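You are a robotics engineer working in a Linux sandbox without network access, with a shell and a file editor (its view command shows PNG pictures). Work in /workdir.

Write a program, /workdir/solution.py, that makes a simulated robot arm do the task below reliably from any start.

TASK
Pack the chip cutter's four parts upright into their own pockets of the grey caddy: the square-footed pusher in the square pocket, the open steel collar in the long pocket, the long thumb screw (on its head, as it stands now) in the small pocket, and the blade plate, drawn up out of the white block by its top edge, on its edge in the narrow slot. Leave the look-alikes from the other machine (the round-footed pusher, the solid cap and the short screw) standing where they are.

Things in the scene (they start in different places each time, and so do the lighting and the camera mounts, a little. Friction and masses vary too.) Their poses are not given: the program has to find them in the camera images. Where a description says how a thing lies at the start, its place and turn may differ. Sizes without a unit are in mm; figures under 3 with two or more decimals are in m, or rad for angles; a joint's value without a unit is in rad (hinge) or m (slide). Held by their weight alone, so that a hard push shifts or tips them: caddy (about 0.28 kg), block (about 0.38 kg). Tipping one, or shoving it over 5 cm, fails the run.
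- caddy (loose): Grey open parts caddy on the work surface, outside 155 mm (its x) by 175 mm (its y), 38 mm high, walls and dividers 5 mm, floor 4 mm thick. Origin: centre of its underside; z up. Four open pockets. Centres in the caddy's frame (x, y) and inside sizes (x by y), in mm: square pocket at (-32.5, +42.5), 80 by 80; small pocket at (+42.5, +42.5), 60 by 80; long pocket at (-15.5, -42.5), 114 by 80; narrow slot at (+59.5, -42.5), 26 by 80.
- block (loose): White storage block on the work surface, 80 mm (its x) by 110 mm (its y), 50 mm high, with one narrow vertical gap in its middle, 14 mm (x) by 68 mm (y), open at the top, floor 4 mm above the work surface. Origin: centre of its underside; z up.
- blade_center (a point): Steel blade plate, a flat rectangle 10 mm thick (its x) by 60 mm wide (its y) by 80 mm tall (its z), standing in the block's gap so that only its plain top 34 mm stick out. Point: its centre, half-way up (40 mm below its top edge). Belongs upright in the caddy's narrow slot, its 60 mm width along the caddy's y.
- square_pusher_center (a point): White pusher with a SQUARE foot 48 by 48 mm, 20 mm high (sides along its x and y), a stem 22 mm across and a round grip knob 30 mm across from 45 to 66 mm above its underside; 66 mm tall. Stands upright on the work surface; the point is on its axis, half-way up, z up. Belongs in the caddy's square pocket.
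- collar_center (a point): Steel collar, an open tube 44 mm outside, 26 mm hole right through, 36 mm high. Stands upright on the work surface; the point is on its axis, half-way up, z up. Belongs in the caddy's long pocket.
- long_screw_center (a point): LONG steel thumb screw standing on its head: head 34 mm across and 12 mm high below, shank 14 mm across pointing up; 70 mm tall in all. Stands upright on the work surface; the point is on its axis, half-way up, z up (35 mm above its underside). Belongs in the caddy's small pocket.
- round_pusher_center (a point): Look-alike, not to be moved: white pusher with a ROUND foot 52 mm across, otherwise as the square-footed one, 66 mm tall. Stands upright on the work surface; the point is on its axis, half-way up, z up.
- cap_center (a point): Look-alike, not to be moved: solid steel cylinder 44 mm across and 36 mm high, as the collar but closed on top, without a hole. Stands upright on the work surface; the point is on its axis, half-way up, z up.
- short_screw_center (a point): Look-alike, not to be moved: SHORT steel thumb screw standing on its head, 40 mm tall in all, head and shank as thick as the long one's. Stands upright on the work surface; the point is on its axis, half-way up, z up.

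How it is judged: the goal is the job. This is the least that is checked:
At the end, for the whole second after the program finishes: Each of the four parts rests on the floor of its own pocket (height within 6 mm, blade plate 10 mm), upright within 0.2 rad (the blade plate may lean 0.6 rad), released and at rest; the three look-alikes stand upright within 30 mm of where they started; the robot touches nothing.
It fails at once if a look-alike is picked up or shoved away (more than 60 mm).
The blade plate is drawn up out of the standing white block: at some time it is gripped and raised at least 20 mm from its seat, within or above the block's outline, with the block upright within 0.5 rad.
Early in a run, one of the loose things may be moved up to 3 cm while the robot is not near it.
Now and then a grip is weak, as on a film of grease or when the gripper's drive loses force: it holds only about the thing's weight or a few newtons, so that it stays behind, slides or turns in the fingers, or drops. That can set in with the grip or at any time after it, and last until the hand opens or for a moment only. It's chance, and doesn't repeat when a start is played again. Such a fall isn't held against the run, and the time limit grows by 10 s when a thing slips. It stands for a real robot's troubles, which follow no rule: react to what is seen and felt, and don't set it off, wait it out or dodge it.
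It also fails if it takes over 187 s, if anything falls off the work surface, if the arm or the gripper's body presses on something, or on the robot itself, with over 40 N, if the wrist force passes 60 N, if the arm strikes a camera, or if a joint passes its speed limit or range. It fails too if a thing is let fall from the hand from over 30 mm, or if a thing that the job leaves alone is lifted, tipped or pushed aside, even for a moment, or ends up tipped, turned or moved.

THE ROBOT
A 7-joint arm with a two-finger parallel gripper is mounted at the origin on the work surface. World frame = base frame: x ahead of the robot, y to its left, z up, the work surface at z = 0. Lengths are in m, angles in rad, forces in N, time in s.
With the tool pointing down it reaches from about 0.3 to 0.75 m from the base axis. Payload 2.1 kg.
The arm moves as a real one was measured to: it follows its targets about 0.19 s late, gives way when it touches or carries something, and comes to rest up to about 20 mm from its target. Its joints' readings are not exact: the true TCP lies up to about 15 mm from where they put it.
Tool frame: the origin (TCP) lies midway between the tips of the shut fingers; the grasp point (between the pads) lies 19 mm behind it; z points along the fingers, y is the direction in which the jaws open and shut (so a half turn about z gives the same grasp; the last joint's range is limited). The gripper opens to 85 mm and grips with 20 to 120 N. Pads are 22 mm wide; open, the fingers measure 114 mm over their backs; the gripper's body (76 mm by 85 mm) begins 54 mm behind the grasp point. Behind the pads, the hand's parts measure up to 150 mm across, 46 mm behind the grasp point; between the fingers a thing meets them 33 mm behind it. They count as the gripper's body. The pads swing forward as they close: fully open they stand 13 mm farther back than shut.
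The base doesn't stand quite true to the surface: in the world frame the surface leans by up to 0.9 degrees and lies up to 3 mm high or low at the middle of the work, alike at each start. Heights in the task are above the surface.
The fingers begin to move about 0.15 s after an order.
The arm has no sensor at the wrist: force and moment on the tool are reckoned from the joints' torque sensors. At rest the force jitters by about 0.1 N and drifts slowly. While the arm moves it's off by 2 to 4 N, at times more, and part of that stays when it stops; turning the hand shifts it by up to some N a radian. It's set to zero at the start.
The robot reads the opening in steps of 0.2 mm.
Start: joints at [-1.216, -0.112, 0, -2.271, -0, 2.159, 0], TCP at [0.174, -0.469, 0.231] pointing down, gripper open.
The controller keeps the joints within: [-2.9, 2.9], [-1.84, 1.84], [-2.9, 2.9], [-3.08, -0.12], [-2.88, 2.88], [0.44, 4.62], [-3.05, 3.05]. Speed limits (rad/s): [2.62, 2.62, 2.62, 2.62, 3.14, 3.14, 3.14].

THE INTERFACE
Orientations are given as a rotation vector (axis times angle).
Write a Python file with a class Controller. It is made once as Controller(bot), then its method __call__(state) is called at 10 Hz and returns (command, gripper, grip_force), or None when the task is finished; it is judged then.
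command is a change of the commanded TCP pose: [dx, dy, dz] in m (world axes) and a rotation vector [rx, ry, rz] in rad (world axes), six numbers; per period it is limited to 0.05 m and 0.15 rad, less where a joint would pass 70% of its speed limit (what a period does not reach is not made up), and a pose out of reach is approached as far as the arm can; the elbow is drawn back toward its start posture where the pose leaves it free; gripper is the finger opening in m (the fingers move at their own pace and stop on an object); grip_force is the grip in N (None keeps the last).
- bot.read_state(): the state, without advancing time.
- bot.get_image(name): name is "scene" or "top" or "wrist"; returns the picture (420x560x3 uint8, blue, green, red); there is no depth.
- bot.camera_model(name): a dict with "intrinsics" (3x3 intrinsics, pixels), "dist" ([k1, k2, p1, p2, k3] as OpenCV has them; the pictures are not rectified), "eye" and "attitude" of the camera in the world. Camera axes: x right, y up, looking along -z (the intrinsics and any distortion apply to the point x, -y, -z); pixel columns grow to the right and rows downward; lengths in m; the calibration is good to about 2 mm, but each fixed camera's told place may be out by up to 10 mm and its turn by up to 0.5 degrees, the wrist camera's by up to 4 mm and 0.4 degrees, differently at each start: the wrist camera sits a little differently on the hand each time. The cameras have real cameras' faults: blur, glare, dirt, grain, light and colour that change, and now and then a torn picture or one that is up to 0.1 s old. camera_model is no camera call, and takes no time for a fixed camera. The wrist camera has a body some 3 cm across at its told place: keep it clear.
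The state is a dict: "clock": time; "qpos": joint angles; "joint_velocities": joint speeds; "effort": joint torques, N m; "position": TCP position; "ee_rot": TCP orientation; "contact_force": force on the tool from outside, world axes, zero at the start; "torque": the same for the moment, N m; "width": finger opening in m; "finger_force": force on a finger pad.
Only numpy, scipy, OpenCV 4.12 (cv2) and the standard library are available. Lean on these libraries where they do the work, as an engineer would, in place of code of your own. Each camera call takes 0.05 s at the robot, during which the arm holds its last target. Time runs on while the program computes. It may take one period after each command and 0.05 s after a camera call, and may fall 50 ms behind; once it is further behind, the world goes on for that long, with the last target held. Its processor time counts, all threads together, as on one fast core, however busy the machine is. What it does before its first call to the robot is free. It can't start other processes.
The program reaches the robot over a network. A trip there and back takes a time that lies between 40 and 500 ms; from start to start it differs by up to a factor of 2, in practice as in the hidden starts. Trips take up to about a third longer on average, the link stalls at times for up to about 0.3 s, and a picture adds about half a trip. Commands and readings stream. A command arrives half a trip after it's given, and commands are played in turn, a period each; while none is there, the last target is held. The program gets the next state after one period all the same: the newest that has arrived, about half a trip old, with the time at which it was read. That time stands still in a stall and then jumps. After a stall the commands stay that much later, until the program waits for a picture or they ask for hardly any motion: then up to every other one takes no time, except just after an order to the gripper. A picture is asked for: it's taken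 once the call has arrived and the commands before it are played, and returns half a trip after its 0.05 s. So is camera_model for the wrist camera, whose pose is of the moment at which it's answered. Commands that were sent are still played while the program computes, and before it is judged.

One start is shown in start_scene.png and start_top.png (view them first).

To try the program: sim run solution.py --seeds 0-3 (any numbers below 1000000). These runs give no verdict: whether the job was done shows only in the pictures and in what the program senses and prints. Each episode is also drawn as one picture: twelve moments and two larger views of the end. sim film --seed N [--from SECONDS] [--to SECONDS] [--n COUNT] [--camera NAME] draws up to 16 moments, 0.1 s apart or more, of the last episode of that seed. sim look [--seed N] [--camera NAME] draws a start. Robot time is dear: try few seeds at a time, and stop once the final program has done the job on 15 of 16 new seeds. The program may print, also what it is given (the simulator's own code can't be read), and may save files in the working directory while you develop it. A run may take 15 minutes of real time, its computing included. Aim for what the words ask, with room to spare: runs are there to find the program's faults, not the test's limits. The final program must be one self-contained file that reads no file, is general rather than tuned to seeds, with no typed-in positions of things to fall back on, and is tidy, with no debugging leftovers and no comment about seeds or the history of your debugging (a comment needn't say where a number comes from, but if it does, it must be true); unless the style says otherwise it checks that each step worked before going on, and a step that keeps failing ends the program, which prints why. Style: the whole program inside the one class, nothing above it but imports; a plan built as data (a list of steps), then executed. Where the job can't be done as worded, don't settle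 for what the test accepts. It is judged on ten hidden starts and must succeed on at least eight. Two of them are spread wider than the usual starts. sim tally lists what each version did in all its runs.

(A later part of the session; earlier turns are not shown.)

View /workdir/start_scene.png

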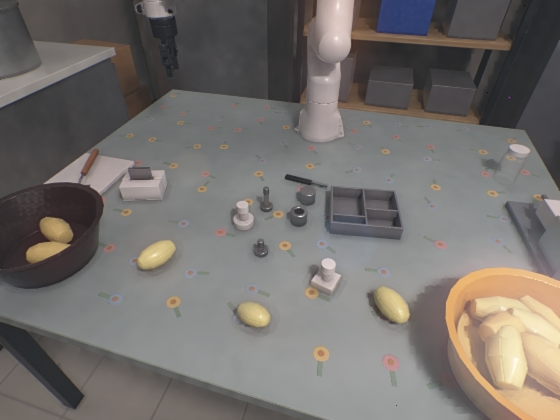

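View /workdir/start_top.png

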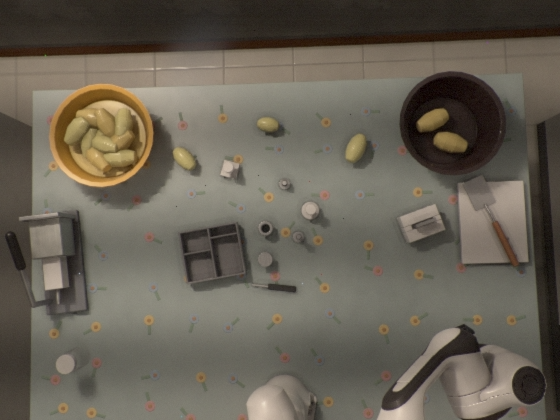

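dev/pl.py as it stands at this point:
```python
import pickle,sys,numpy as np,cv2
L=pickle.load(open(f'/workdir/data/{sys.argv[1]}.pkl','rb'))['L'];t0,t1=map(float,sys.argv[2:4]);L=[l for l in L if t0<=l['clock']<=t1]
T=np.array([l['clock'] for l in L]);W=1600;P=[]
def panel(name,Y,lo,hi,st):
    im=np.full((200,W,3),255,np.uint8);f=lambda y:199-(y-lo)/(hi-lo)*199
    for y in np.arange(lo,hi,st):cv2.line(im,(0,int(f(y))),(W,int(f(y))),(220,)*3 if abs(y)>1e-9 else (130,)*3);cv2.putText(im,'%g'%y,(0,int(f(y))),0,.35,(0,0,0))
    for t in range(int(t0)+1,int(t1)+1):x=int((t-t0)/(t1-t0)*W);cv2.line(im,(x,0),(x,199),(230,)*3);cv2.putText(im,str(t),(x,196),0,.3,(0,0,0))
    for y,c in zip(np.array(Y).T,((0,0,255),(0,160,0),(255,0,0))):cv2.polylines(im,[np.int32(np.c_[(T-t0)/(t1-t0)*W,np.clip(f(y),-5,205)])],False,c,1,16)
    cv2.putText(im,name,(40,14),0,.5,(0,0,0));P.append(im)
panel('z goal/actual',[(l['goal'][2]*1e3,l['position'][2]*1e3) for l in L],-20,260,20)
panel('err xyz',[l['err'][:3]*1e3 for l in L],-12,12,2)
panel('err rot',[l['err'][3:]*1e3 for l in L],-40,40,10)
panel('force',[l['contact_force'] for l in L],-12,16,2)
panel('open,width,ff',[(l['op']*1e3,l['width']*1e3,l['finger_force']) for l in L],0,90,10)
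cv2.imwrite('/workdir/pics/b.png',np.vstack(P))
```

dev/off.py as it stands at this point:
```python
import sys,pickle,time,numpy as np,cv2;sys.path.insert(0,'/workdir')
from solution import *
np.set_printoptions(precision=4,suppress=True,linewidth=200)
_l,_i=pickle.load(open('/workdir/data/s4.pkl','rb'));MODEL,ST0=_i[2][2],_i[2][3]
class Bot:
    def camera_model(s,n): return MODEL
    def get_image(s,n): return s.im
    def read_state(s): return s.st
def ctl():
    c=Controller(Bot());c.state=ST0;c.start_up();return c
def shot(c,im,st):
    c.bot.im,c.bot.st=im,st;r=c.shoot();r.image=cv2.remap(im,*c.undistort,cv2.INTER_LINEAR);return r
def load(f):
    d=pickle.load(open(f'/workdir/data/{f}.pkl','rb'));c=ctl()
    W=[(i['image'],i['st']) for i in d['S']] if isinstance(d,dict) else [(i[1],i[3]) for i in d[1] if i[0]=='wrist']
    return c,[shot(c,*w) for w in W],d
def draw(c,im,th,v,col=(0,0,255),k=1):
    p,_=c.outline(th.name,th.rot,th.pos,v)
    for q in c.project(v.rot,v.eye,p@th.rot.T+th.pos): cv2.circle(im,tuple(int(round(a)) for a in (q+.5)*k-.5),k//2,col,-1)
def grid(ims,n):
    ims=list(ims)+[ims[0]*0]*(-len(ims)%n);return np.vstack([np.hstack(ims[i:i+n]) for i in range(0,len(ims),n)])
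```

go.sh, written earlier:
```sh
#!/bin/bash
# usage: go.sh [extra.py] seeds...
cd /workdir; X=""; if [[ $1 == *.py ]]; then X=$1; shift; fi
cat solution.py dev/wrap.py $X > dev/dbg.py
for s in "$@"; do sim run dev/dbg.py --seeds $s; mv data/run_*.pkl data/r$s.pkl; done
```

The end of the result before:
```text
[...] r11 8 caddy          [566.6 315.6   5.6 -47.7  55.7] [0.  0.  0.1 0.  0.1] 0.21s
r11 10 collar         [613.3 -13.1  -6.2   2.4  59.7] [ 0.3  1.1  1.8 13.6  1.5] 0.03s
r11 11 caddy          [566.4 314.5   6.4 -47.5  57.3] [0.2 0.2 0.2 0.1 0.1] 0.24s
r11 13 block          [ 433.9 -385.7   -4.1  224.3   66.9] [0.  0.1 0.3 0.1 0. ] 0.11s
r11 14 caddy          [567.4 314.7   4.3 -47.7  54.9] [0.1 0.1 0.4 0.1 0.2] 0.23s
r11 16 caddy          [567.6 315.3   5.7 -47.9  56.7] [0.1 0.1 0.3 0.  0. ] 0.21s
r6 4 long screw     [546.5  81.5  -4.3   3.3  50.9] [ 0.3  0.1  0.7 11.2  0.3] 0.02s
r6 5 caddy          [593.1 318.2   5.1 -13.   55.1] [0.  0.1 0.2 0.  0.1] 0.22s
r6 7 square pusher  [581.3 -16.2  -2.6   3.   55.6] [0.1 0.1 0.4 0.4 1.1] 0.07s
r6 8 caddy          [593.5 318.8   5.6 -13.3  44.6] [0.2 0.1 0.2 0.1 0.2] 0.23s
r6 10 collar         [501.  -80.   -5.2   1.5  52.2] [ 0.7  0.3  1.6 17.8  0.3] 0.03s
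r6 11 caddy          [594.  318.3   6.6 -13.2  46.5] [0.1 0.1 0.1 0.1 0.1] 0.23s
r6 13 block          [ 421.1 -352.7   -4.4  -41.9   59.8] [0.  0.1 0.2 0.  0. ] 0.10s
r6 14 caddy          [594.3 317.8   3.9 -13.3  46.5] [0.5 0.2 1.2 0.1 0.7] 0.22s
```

```bash
cd /workdir; dev/go.sh 21 22 23 24 25 26 > /tmp/o1.txt; grep -vE "^ +(measure|fits|closed|held|packed .* True)|check|drawn|^1 run|printed" /tmp/o1.txt | cut -c1-190
```

```text
seed 21: ran (149.78 s, 15.92 s of it while the program computed)
  peaks (forces smoothed over 0.04 s; joint_speed as a share of its limit): {'wrist_N': 9.63, 'joint_speed': 0.49}
    0.0 survey None
       found caddy 0.52 block 0.54 square pusher 0.37 round pusher 0.51 collar 0.31 cap 0.56 long screw 0.42 short screw 0.33 [-0.0062  0.0183 -0.0091]
    10.3 pick long screw
       gap -8.0 mm err [-0.0001 -0.0001  0.0005  0.0006 -0.0016]
    23.3 s: 'pick long screw' failed: the grip was weak
    23.3 find long screw
       located [ 0.4794  0.1369 -0.0021] axis [0. 0. 1.] 0.49
    27.9 pick long screw
    36.1 place long screw
       gap 1.1 mm err [-0.0003  0.0006  0.0025  0.0013  0.0022]
    45.6 pick square pusher
       gap 1.8 mm err [ 0.0007 -0.0008  0.0026  0.0012 -0.0028]
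    55.5 s: 'pick square pusher' failed: the grip was weak
    55.5 find square pusher
       located [ 0.6521  0.0335 -0.0029] axis [0. 0. 1.] 0.57
    59.9 pick square pusher
       gap -6.1 mm err [ 0.001  -0.0005 -0.0013  0.0008 -0.0044]
    71.0 s: 'pick square pusher' failed: the grip was weak
    71.0 find square pusher
       located [ 0.6527  0.0349 -0.003 ] axis [0. 0. 1.] 0.57
    75.4 pick square pusher
    84.1 place square pusher
       gap -0.3 mm err [-0.0009  0.0003 -0.0023  0.     -0.0132]
    94.1 pick collar
    102.4 place collar
       gap -1.6 mm err [0.0009 0.0015 0.0017 0.0029 0.0084]
    112.5 pick blade
    121.5 place blade
       gap 0.6 mm err [ 0.0002  0.0005  0.0032  0.0044 -0.0089]
    133.6 inspect None
       packed blade False 0.64 [13.3996 -0.6121 -2.9023] tilt 0.15
    The blade is no longer seen standing in its pocket.
    135.7 find blade
       located [0.7174 0.3443 0.0302] axis [ 0.9885  0.1509 -0.005 ] 0.34
    140.7 stand_up blade
    All four parts are packed.
seed 22: ran (103.83 s, 12.25 s of it while the program computed)
  peaks (forces smoothed over 0.04 s; joint_speed as a share of its limit): {'wrist_N': 8.78, 'joint_speed': 0.36}
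    0.0 survey None
       found caddy 0.50 block 0.64 square pusher 0.27 round pusher 0.46 collar 0.56 cap 0.54 long screw 0.38 short screw 0.48 [ 0.0102  0.0267 -0.0103]
    10.6 pick long screw
    21.7 place long screw
       gap 0.0 mm err [-0.0008  0.0005 -0.0009  0.0022  0.0019]
    30.6 pick square pusher
    38.8 place square pusher
       gap -0.9 mm err [-0.0006 -0.     -0.0042  0.0033 -0.0027]
    48.1 pick collar
    56.1 place collar
       gap -1.4 mm err [ 0.0007 -0.0001  0.0022  0.0009 -0.0013]
    66.6 pick blade
    75.5 place blade
       gap 2.3 mm err [ 0.0007 -0.0008 -0.0037  0.0049  0.0097]
    86.6 inspect None
       packed blade False 0.48 [24.9424 -1.0304 -1.5688] tilt 0.29
    The blade is no longer seen standing in its pocket.
    88.8 find blade
       located [ 0.5086 -0.322   0.0662] axis [ 0.9211  0.1067 -0.3744] 0.54
    93.9 stand_up blade
    All four parts are packed.
seed 23: ran (48.04 s, 7.4 s of it while the program computed)
  peaks (forces smoothed over 0.04 s; joint_speed as a share of its limit): {'wrist_N': 3.34, 'joint_speed': 0.26}
    0.0 survey None
    9.8 s: 'survey' failed: the long screw is not found
    9.8 survey None
    21.6 s: 'survey' failed: the long screw is not found
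    21.6 survey None
    33.2 s: 'survey' failed: the long screw is not found
    33.2 survey None
    44.8 s: 'survey' failed: the long screw is not found
    Giving up: 'survey' keeps failing.
seed 24: ran (102.22 s, 19.32 s of it while the program computed)
  peaks (forces smoothed over 0.04 s; joint_speed as a share of its limit): {'wrist_N': 9.77, 'joint_speed': 0.46}
    0.0 survey None
       found caddy 0.57 block 0.43 square pusher 0.37 round pusher 0.32 collar 0.48 cap 0.51 long screw 0.36 short screw 0.35 [ 0.0091  0.025  -0.0083]
    10.5 pick long screw
    22.2 place long screw
       gap 2.3 mm err [-0.0006 -0.0006  0.0031  0.0009  0.0129]
    33.6 pick square pusher
    41.2 place square pusher
       gap -0.5 mm err [-0.0006  0.0002 -0.0028  0.0039 -0.0055]
    51.1 pick collar
    59.6 place collar
       gap -4.9 mm err [ 0.0003 -0.0001  0.0009  0.     -0.0063]
    70.1 pick blade
    73.2 s: 'pick blade' failed: it is not in the block
    73.2 find blade
       located [ 0.5988 -0.3676  0.0156] axis [-0.9967  0.0036 -0.0814] 0.45
    78.0 stand_up blade
    86.1 inspect None
       packed blade False 0.15 [-41.6053 -73.4509   1.0538] tilt 0.41
    The blade is no longer seen standing in its pocket.
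    87.9 find blade
       located [ 0.6879 -0.4599 -0.002 ] axis [-0.3139  0.0607  0.9475] 0.35
    92.8 stand_up blade
    All four parts are packed.
seed 25: ran (100.7 s, 11.57 s of it while the program computed)
  peaks (forces smoothed over 0.04 s; joint_speed as a share of its limit): {'wrist_N': 6.61, 'joint_speed': 0.42}
    0.0 survey None
       found caddy 0.54 block 0.56 square pusher 0.39 round pusher 0.43 collar 0.38 cap 0.60 long screw 0.39 short screw 0.41 [ 0.002   0.0125 -0.0091]
    9.4 pick long screw
    19.1 place long screw
       gap -1.9 mm err [-0.0004  0.0003  0.0006  0.0028  0.0067]
    28.4 pick square pusher
    35.5 place square pusher
       gap -1.7 mm err [-0.0011 -0.0005  0.0017  0.0054 -0.0017]
    45.3 pick collar
    52.5 place collar
       gap -3.3 mm err [-0.0001  0.0004  0.0012 -0.0008  0.0039]
    61.8 pick blade
    72.3 place blade
       gap 0.0 mm err [ 0.0014  0.0015  0.0049  0.0038 -0.0064]
    83.5 inspect None
       packed blade False 0.59 [23.6029 -2.4061 -2.7468] tilt 0.29
    The blade is no longer seen standing in its pocket.
    85.4 find blade
       located [0.5973 0.37   0.0269] axis [-0.1246 -0.9904 -0.0599] 0.39
    91.3 stand_up blade
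    All four parts are packed.
seed 26: ran (88.86 s, 3.94 s of it while the program computed)
  peaks (forces smoothed over 0.04 s; joint_speed as a share of its limit): {'wrist_N': 7.32, 'joint_speed': 0.33}
    0.0 survey None
       found caddy 0.61 block 0.57 square pusher 0.43 round pusher 0.52 collar 0.51 cap 0.43 long screw 0.37 short screw 0.26 [ 0.0002  0.0174 -0.0092]
    9.4 pick long screw
    19.3 place long screw
       gap 0.4 mm err [-0.0009  0.0007 -0.0015  0.0002 -0.0076]
    28.4 pick square pusher
    36.6 place square pusher
       gap -1.6 mm err [-0.001   0.0001  0.0004  0.0059  0.0134]
    46.1 pick collar
    54.7 place collar
       gap -3.6 mm err [ 0.0005  0.0001 -0.0038 -0.0014  0.0015]
    64.4 pick blade
    73.5 place blade
       gap 1.9 mm err [ 0.0015  0.0015  0.0047  0.0051 -0.0036]
    85.1 inspect None
    All four parts are packed.
```

```bash
cd /workdir; python3 dev/pl.py r21 16 74; cat > dev/t7.py <<'E'
from off import *
o=[]
for f in ('r23','r22','r26'):
    c,S,d=load(f);c.mount_pos=d['model'][2];print(f,d['model'][2]-d['told'])
    for k in range(4):
        c.state=d['S'][k]['st'];print(k,round(c.state['clock'],2),c.hand_speed(),[round(l['clock'],2) for l in d['L'] if abs(l['clock']-c.state['clock'])<.7])
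    o+=[s.image for s in S[:4]]
c,S,d=load('r24');c.mount_pos=d['model'][2];ks=[k for k,s in enumerate(d['S']) if s['tag'] in('pick blade','find blade')][:3]
for k in [0]+ks:
    im=S[k].image.copy();v=c.make_view(S[k])
    for th,idx in d['F']:
        if k in idx and th['name'] in('block','blade top') and th['score']>.2: draw(c,im,Record(**th),v);print(k,th['name'],th['pos'],th['score'])
    o.append(im)
cv2.imwrite('pics/a.png',grid(o,4))
E
python3 dev/t7.py
```

View /workdir/pics/a.png

View /workdir/pics/b.png

```text
r23 [-0.0025 -0.0002  0.0043]
0 2.82 0.0016296151000584676 [2.22, 2.32, 2.42, 2.91, 3.02, 3.11, 3.21, 3.32, 3.42, 3.51]
1 5.11 0.0012091181171299242 [4.52, 4.61, 4.71, 5.2, 5.3, 5.41, 5.5, 5.59, 5.7, 5.8]
2 7.55 0.001313140968706151 [6.88, 7.01, 7.64, 7.74, 7.83, 7.92, 8.05, 8.14, 8.24]
3 9.84 0.0027910375385863627 [9.24, 9.33, 9.45]
r22 [-0.0032  0.0001 -0.0006]
0 3.08 0.0005900747622506028 [2.45, 2.57, 3.17, 3.29, 3.35, 3.48, 3.57, 3.67]
1 5.71 0.0010855935545907756 [5.81, 5.91, 6.02, 6.06, 6.06, 6.32]
2 8.06 0.00176995971528907 [7.41, 8.16, 8.27, 8.37, 8.45, 8.57, 8.66]
3 10.57 0.001072511550732196 [9.97, 10.07]
r26 [-0.0049 -0.0012  0.0015]
0 2.83 0.0015561315483168558 [2.21, 2.3, 2.42, 2.92, 3.02, 3.12, 3.23, 3.32, 3.42, 3.51]
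1 4.83 0.004844839822413365 [4.22, 4.33, 4.42, 4.94, 5.04, 5.14, 5.25, 5.34, 5.44, 5.53]
2 7.15 0.001007855600420216 [6.53, 6.62, 6.73, 7.22, 7.33, 7.44, 7.55, 7.66, 7.75, 7.85]
3 9.44 0.00136019294867573 [8.75, 8.84, 8.94, 9.05]
0 block [ 0.5767 -0.3109 -0.0206] 0.43385258
0 block [ 0.6507 -0.2167 -0.0269] 0.26094386
0 block [ 0.5659 -0.2389 -0.0227] 0.30091667
13 block [ 0.5682 -0.3157 -0.0224] 0.43613794
13 block [ 0.5679 -0.3154 -0.0273] 0.44080248
13 block [ 0.5637 -0.3158 -0.0232] 0.45633724
13 block [ 0.5636 -0.3158 -0.0227] 0.45502043
13 block [ 0.5714 -0.3135 -0.0032] 0.452436
14 block [ 0.5736 -0.3104 -0.0186] 0.39855367
15 block [ 0.5736 -0.3104 -0.0186] 0.39855367
```

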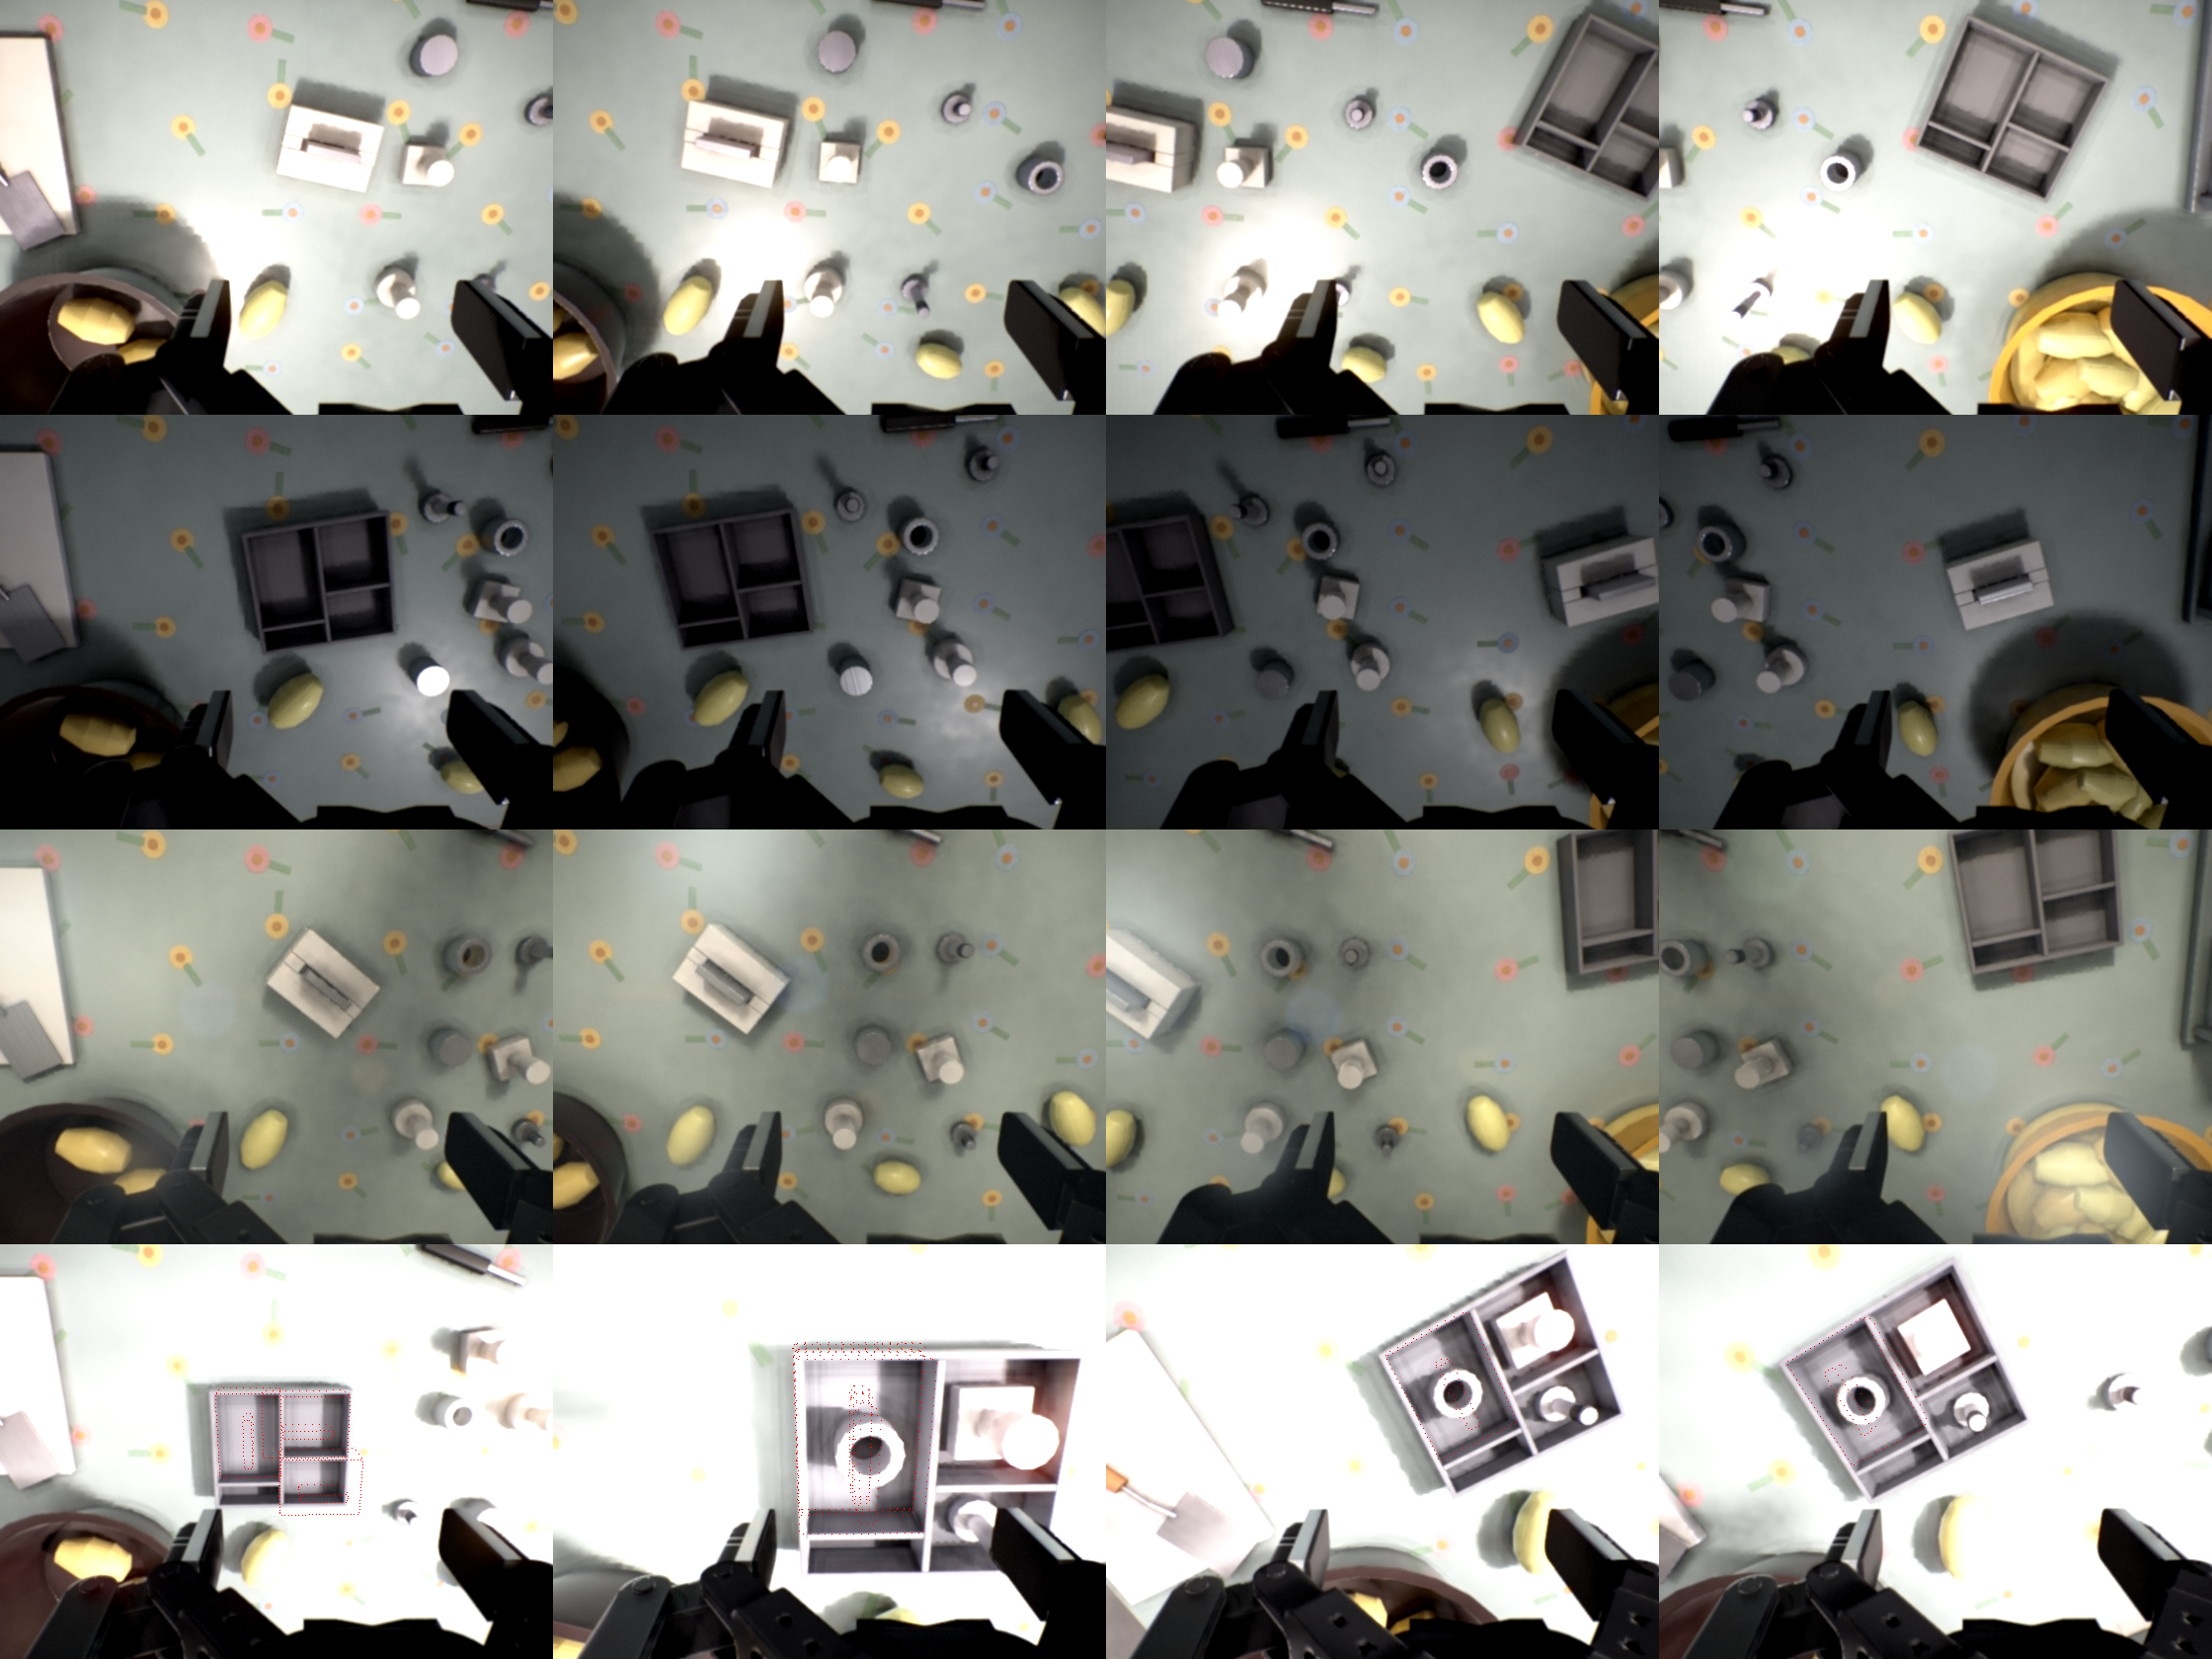

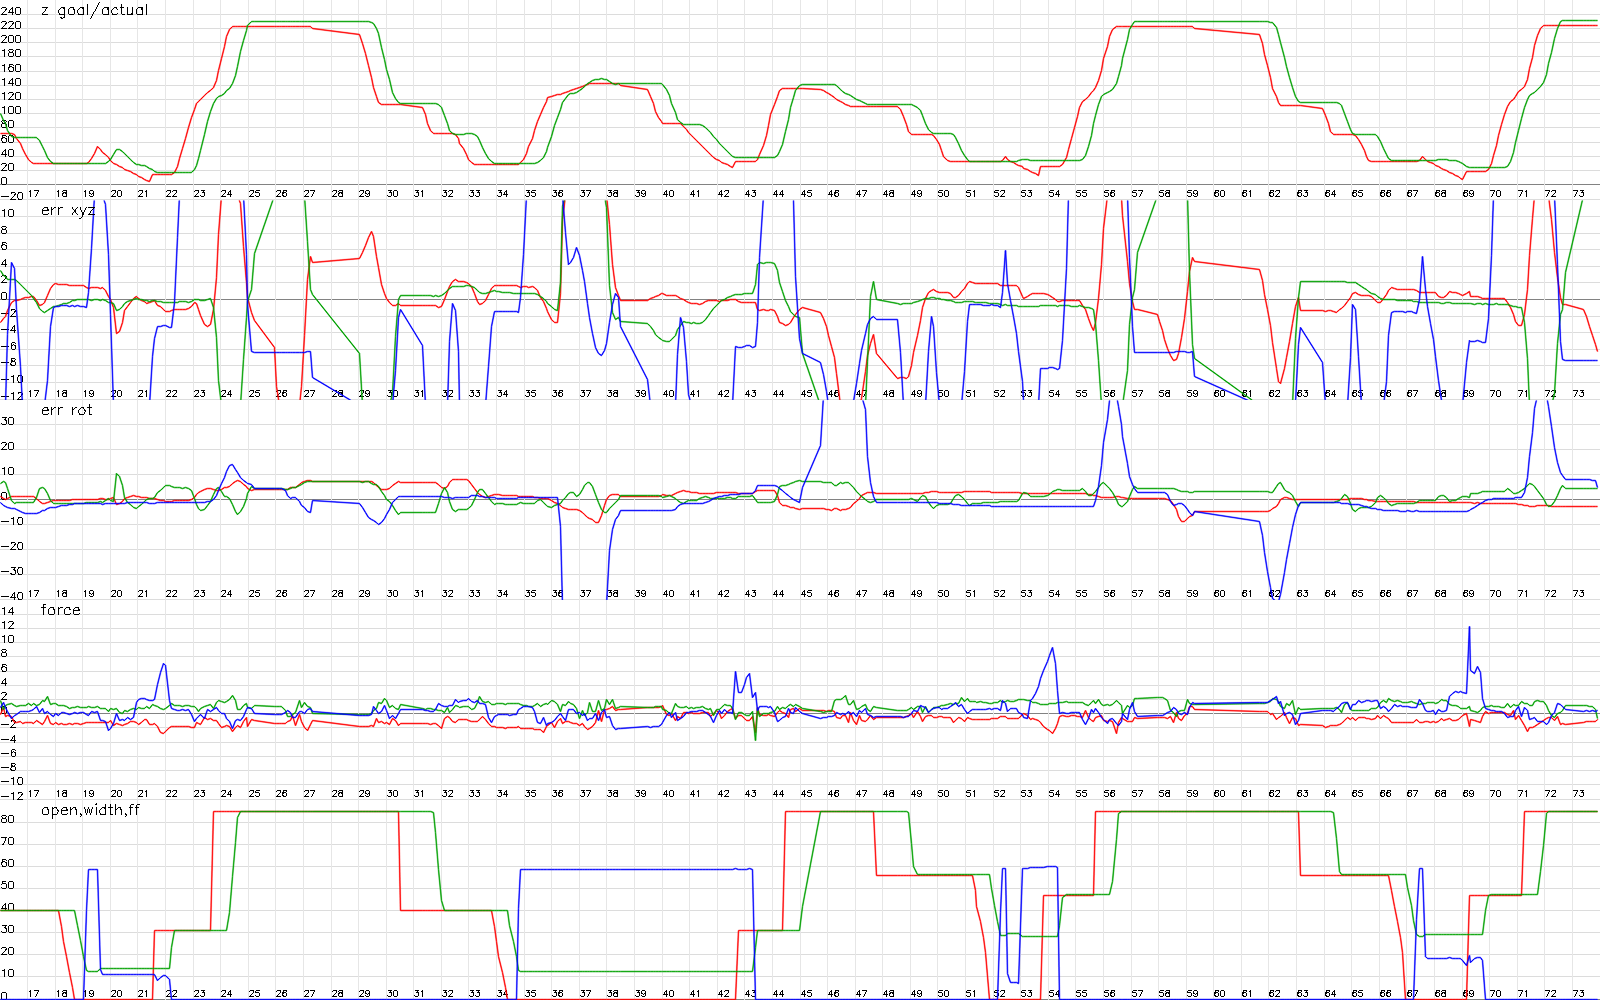

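```bash
cd /workdir; cat > dev/t8.py <<'E'
from off import *
for f in ('r18','r22','r21','s18'):
    c,S,d=load(f);c.calibrate(S[:4]);V=[c.make_view(s) for s in S[:4]];c.find_all(V);T=c.things;c.things={}
    for n in ('caddy','block','collar','square pusher','round pusher','long screw'):
        t=T[n];o=''
        for v in V:
            if c.seeing([v],t.pos):
                r=c.refine(c.search(n,[t.rot],t.pos,[v],.008),[v],[.02,.02,0,0,0,0]);o+=' [%4.1f %4.1f %.2f]'%(*(r.pos-t.pos)[:2]*1e3,r.score)
            else:o+=' '*17
        print(f,'%-14s %.2f'%(n,t.score),o)
c,S,d=load('r24');cv2.imwrite('/tmp/w.png',grid([S[2].image,S[3].image],2))
E
python3 dev/t8.py; for s in 24 23; do for c in top scene; do sim look --seed $s --camera $c; done; done | awk '{print $2}' > /tmp/l.txt; python3 -c "
import cv2,numpy as np
I=[cv2.imread(l.strip()) for l in open('/tmp/l.txt')]
cv2.imwrite('pics/a.png',np.vstack([cv2.imread('/tmp/w.png'),np.hstack(I[:2]),np.hstack(I[2:])]))"
```

View /workdir/pics/a.png

```text
r18 caddy          0.48  [-2.2  1.2 0.46] [ 0.3 -1.1 0.51] [-0.2  0.2 0.49]                 
r18 block          0.51                                    [ 0.8 -0.3 0.49] [-0.5  0.4 0.59]
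r18 collar         0.35  [-18.9 -0.6 0.46] [ 1.3 -0.4 0.50] [ 1.3  0.4 0.52] [-1.2  0.1 0.57]
r18 square pusher  0.49  [-1.3 -1.7 0.53] [ 1.1  0.9 0.58] [ 1.2  0.9 0.58] [-0.5 -0.4 0.52]
r18 round pusher   0.58                   [ 0.6 -0.5 0.56] [ 0.5  0.5 0.68] [-1.0 -0.1 0.57]
r18 long screw     0.34  [-0.5 -2.0 0.23] [ 1.0  0.3 0.45] [ 0.9  0.6 0.47] [-0.9 -0.7 0.35]
r22 caddy          0.50  [-3.8 -1.0 0.54] [-0.7 -0.6 0.52] [ 2.8  1.0 0.56]                 
r22 block          0.64                                    [-0.2 -0.2 0.60] [ 0.1  0.1 0.69]
r22 collar         0.56  [-2.6 -2.7 0.56] [-0.0  0.0 0.66] [ 1.0  0.5 0.66] [ 0.6 -0.8 0.62]
r22 square pusher  0.27  [ 5.8 -15.1 0.52] [ 9.6 -12.0 0.48] [ 0.3  1.0 0.57] [-0.4 -0.8 0.51]
r22 round pusher   0.46  [-5.0 -5.0 0.53] [-0.6 -0.5 0.54] [ 1.6  0.6 0.54] [ 0.5 -0.8 0.57]
r22 long screw     0.38  [-2.7 -0.8 0.44] [-0.0 -0.1 0.60] [ 1.1  0.3 0.46]                 
r21 caddy          0.49                                    [-0.5 -0.8 0.48] [-0.1  0.5 0.51]
r21 block          0.54  [-0.1  0.1 0.61] [ 2.8  3.5 0.54]                                  
r21 collar         0.31  [-2.0 -0.7 0.59] [ 1.5 -0.1 0.66] [-10.1 -0.5 0.17] [-7.3  9.8 0.21]
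r21 square pusher  0.37  [-2.8 -1.7 0.45] [ 1.2  0.9 0.43] [ 2.3  0.6 0.46] [ 0.3 -1.3 0.44]
r21 round pusher   0.51  [-3.2 -4.7 0.47] [-0.1 -0.1 0.59] [ 1.1  0.1 0.67] [-0.2 -0.3 0.55]
r21 long screw     0.42                   [-0.4 -0.3 0.44] [ 0.3  1.3 0.49] [-0.2 -1.0 0.46]
s18 caddy          0.48  [-1.7 -1.9 0.46] [-0.3 -1.5 0.51] [-0.1  0.3 0.50]                 
s18 block          0.52                                    [ 0.7 -0.9 0.48] [-0.3  0.3 0.59]
s18 collar         0.49  [-1.3 -0.5 0.51] [ 1.0  0.8 0.49] [ 1.2  1.0 0.50] [-0.2 -0.1 0.54]
s18 square pusher  0.53  [-1.0 -1.6 0.50] [ 0.4  1.1 0.59] [ 0.6  0.7 0.63] [-0.3 -0.8 0.54]
s18 round pusher   0.58                   [ 0.1 -0.4 0.52] [ 0.5  0.5 0.70] [-0.5 -0.1 0.55]
s18 long screw     0.36  [-0.2 -0.3 0.24] [ 0.4  0.1 0.54] [ 0.0  0.3 0.44] [-0.7 -1.0 0.28]
```

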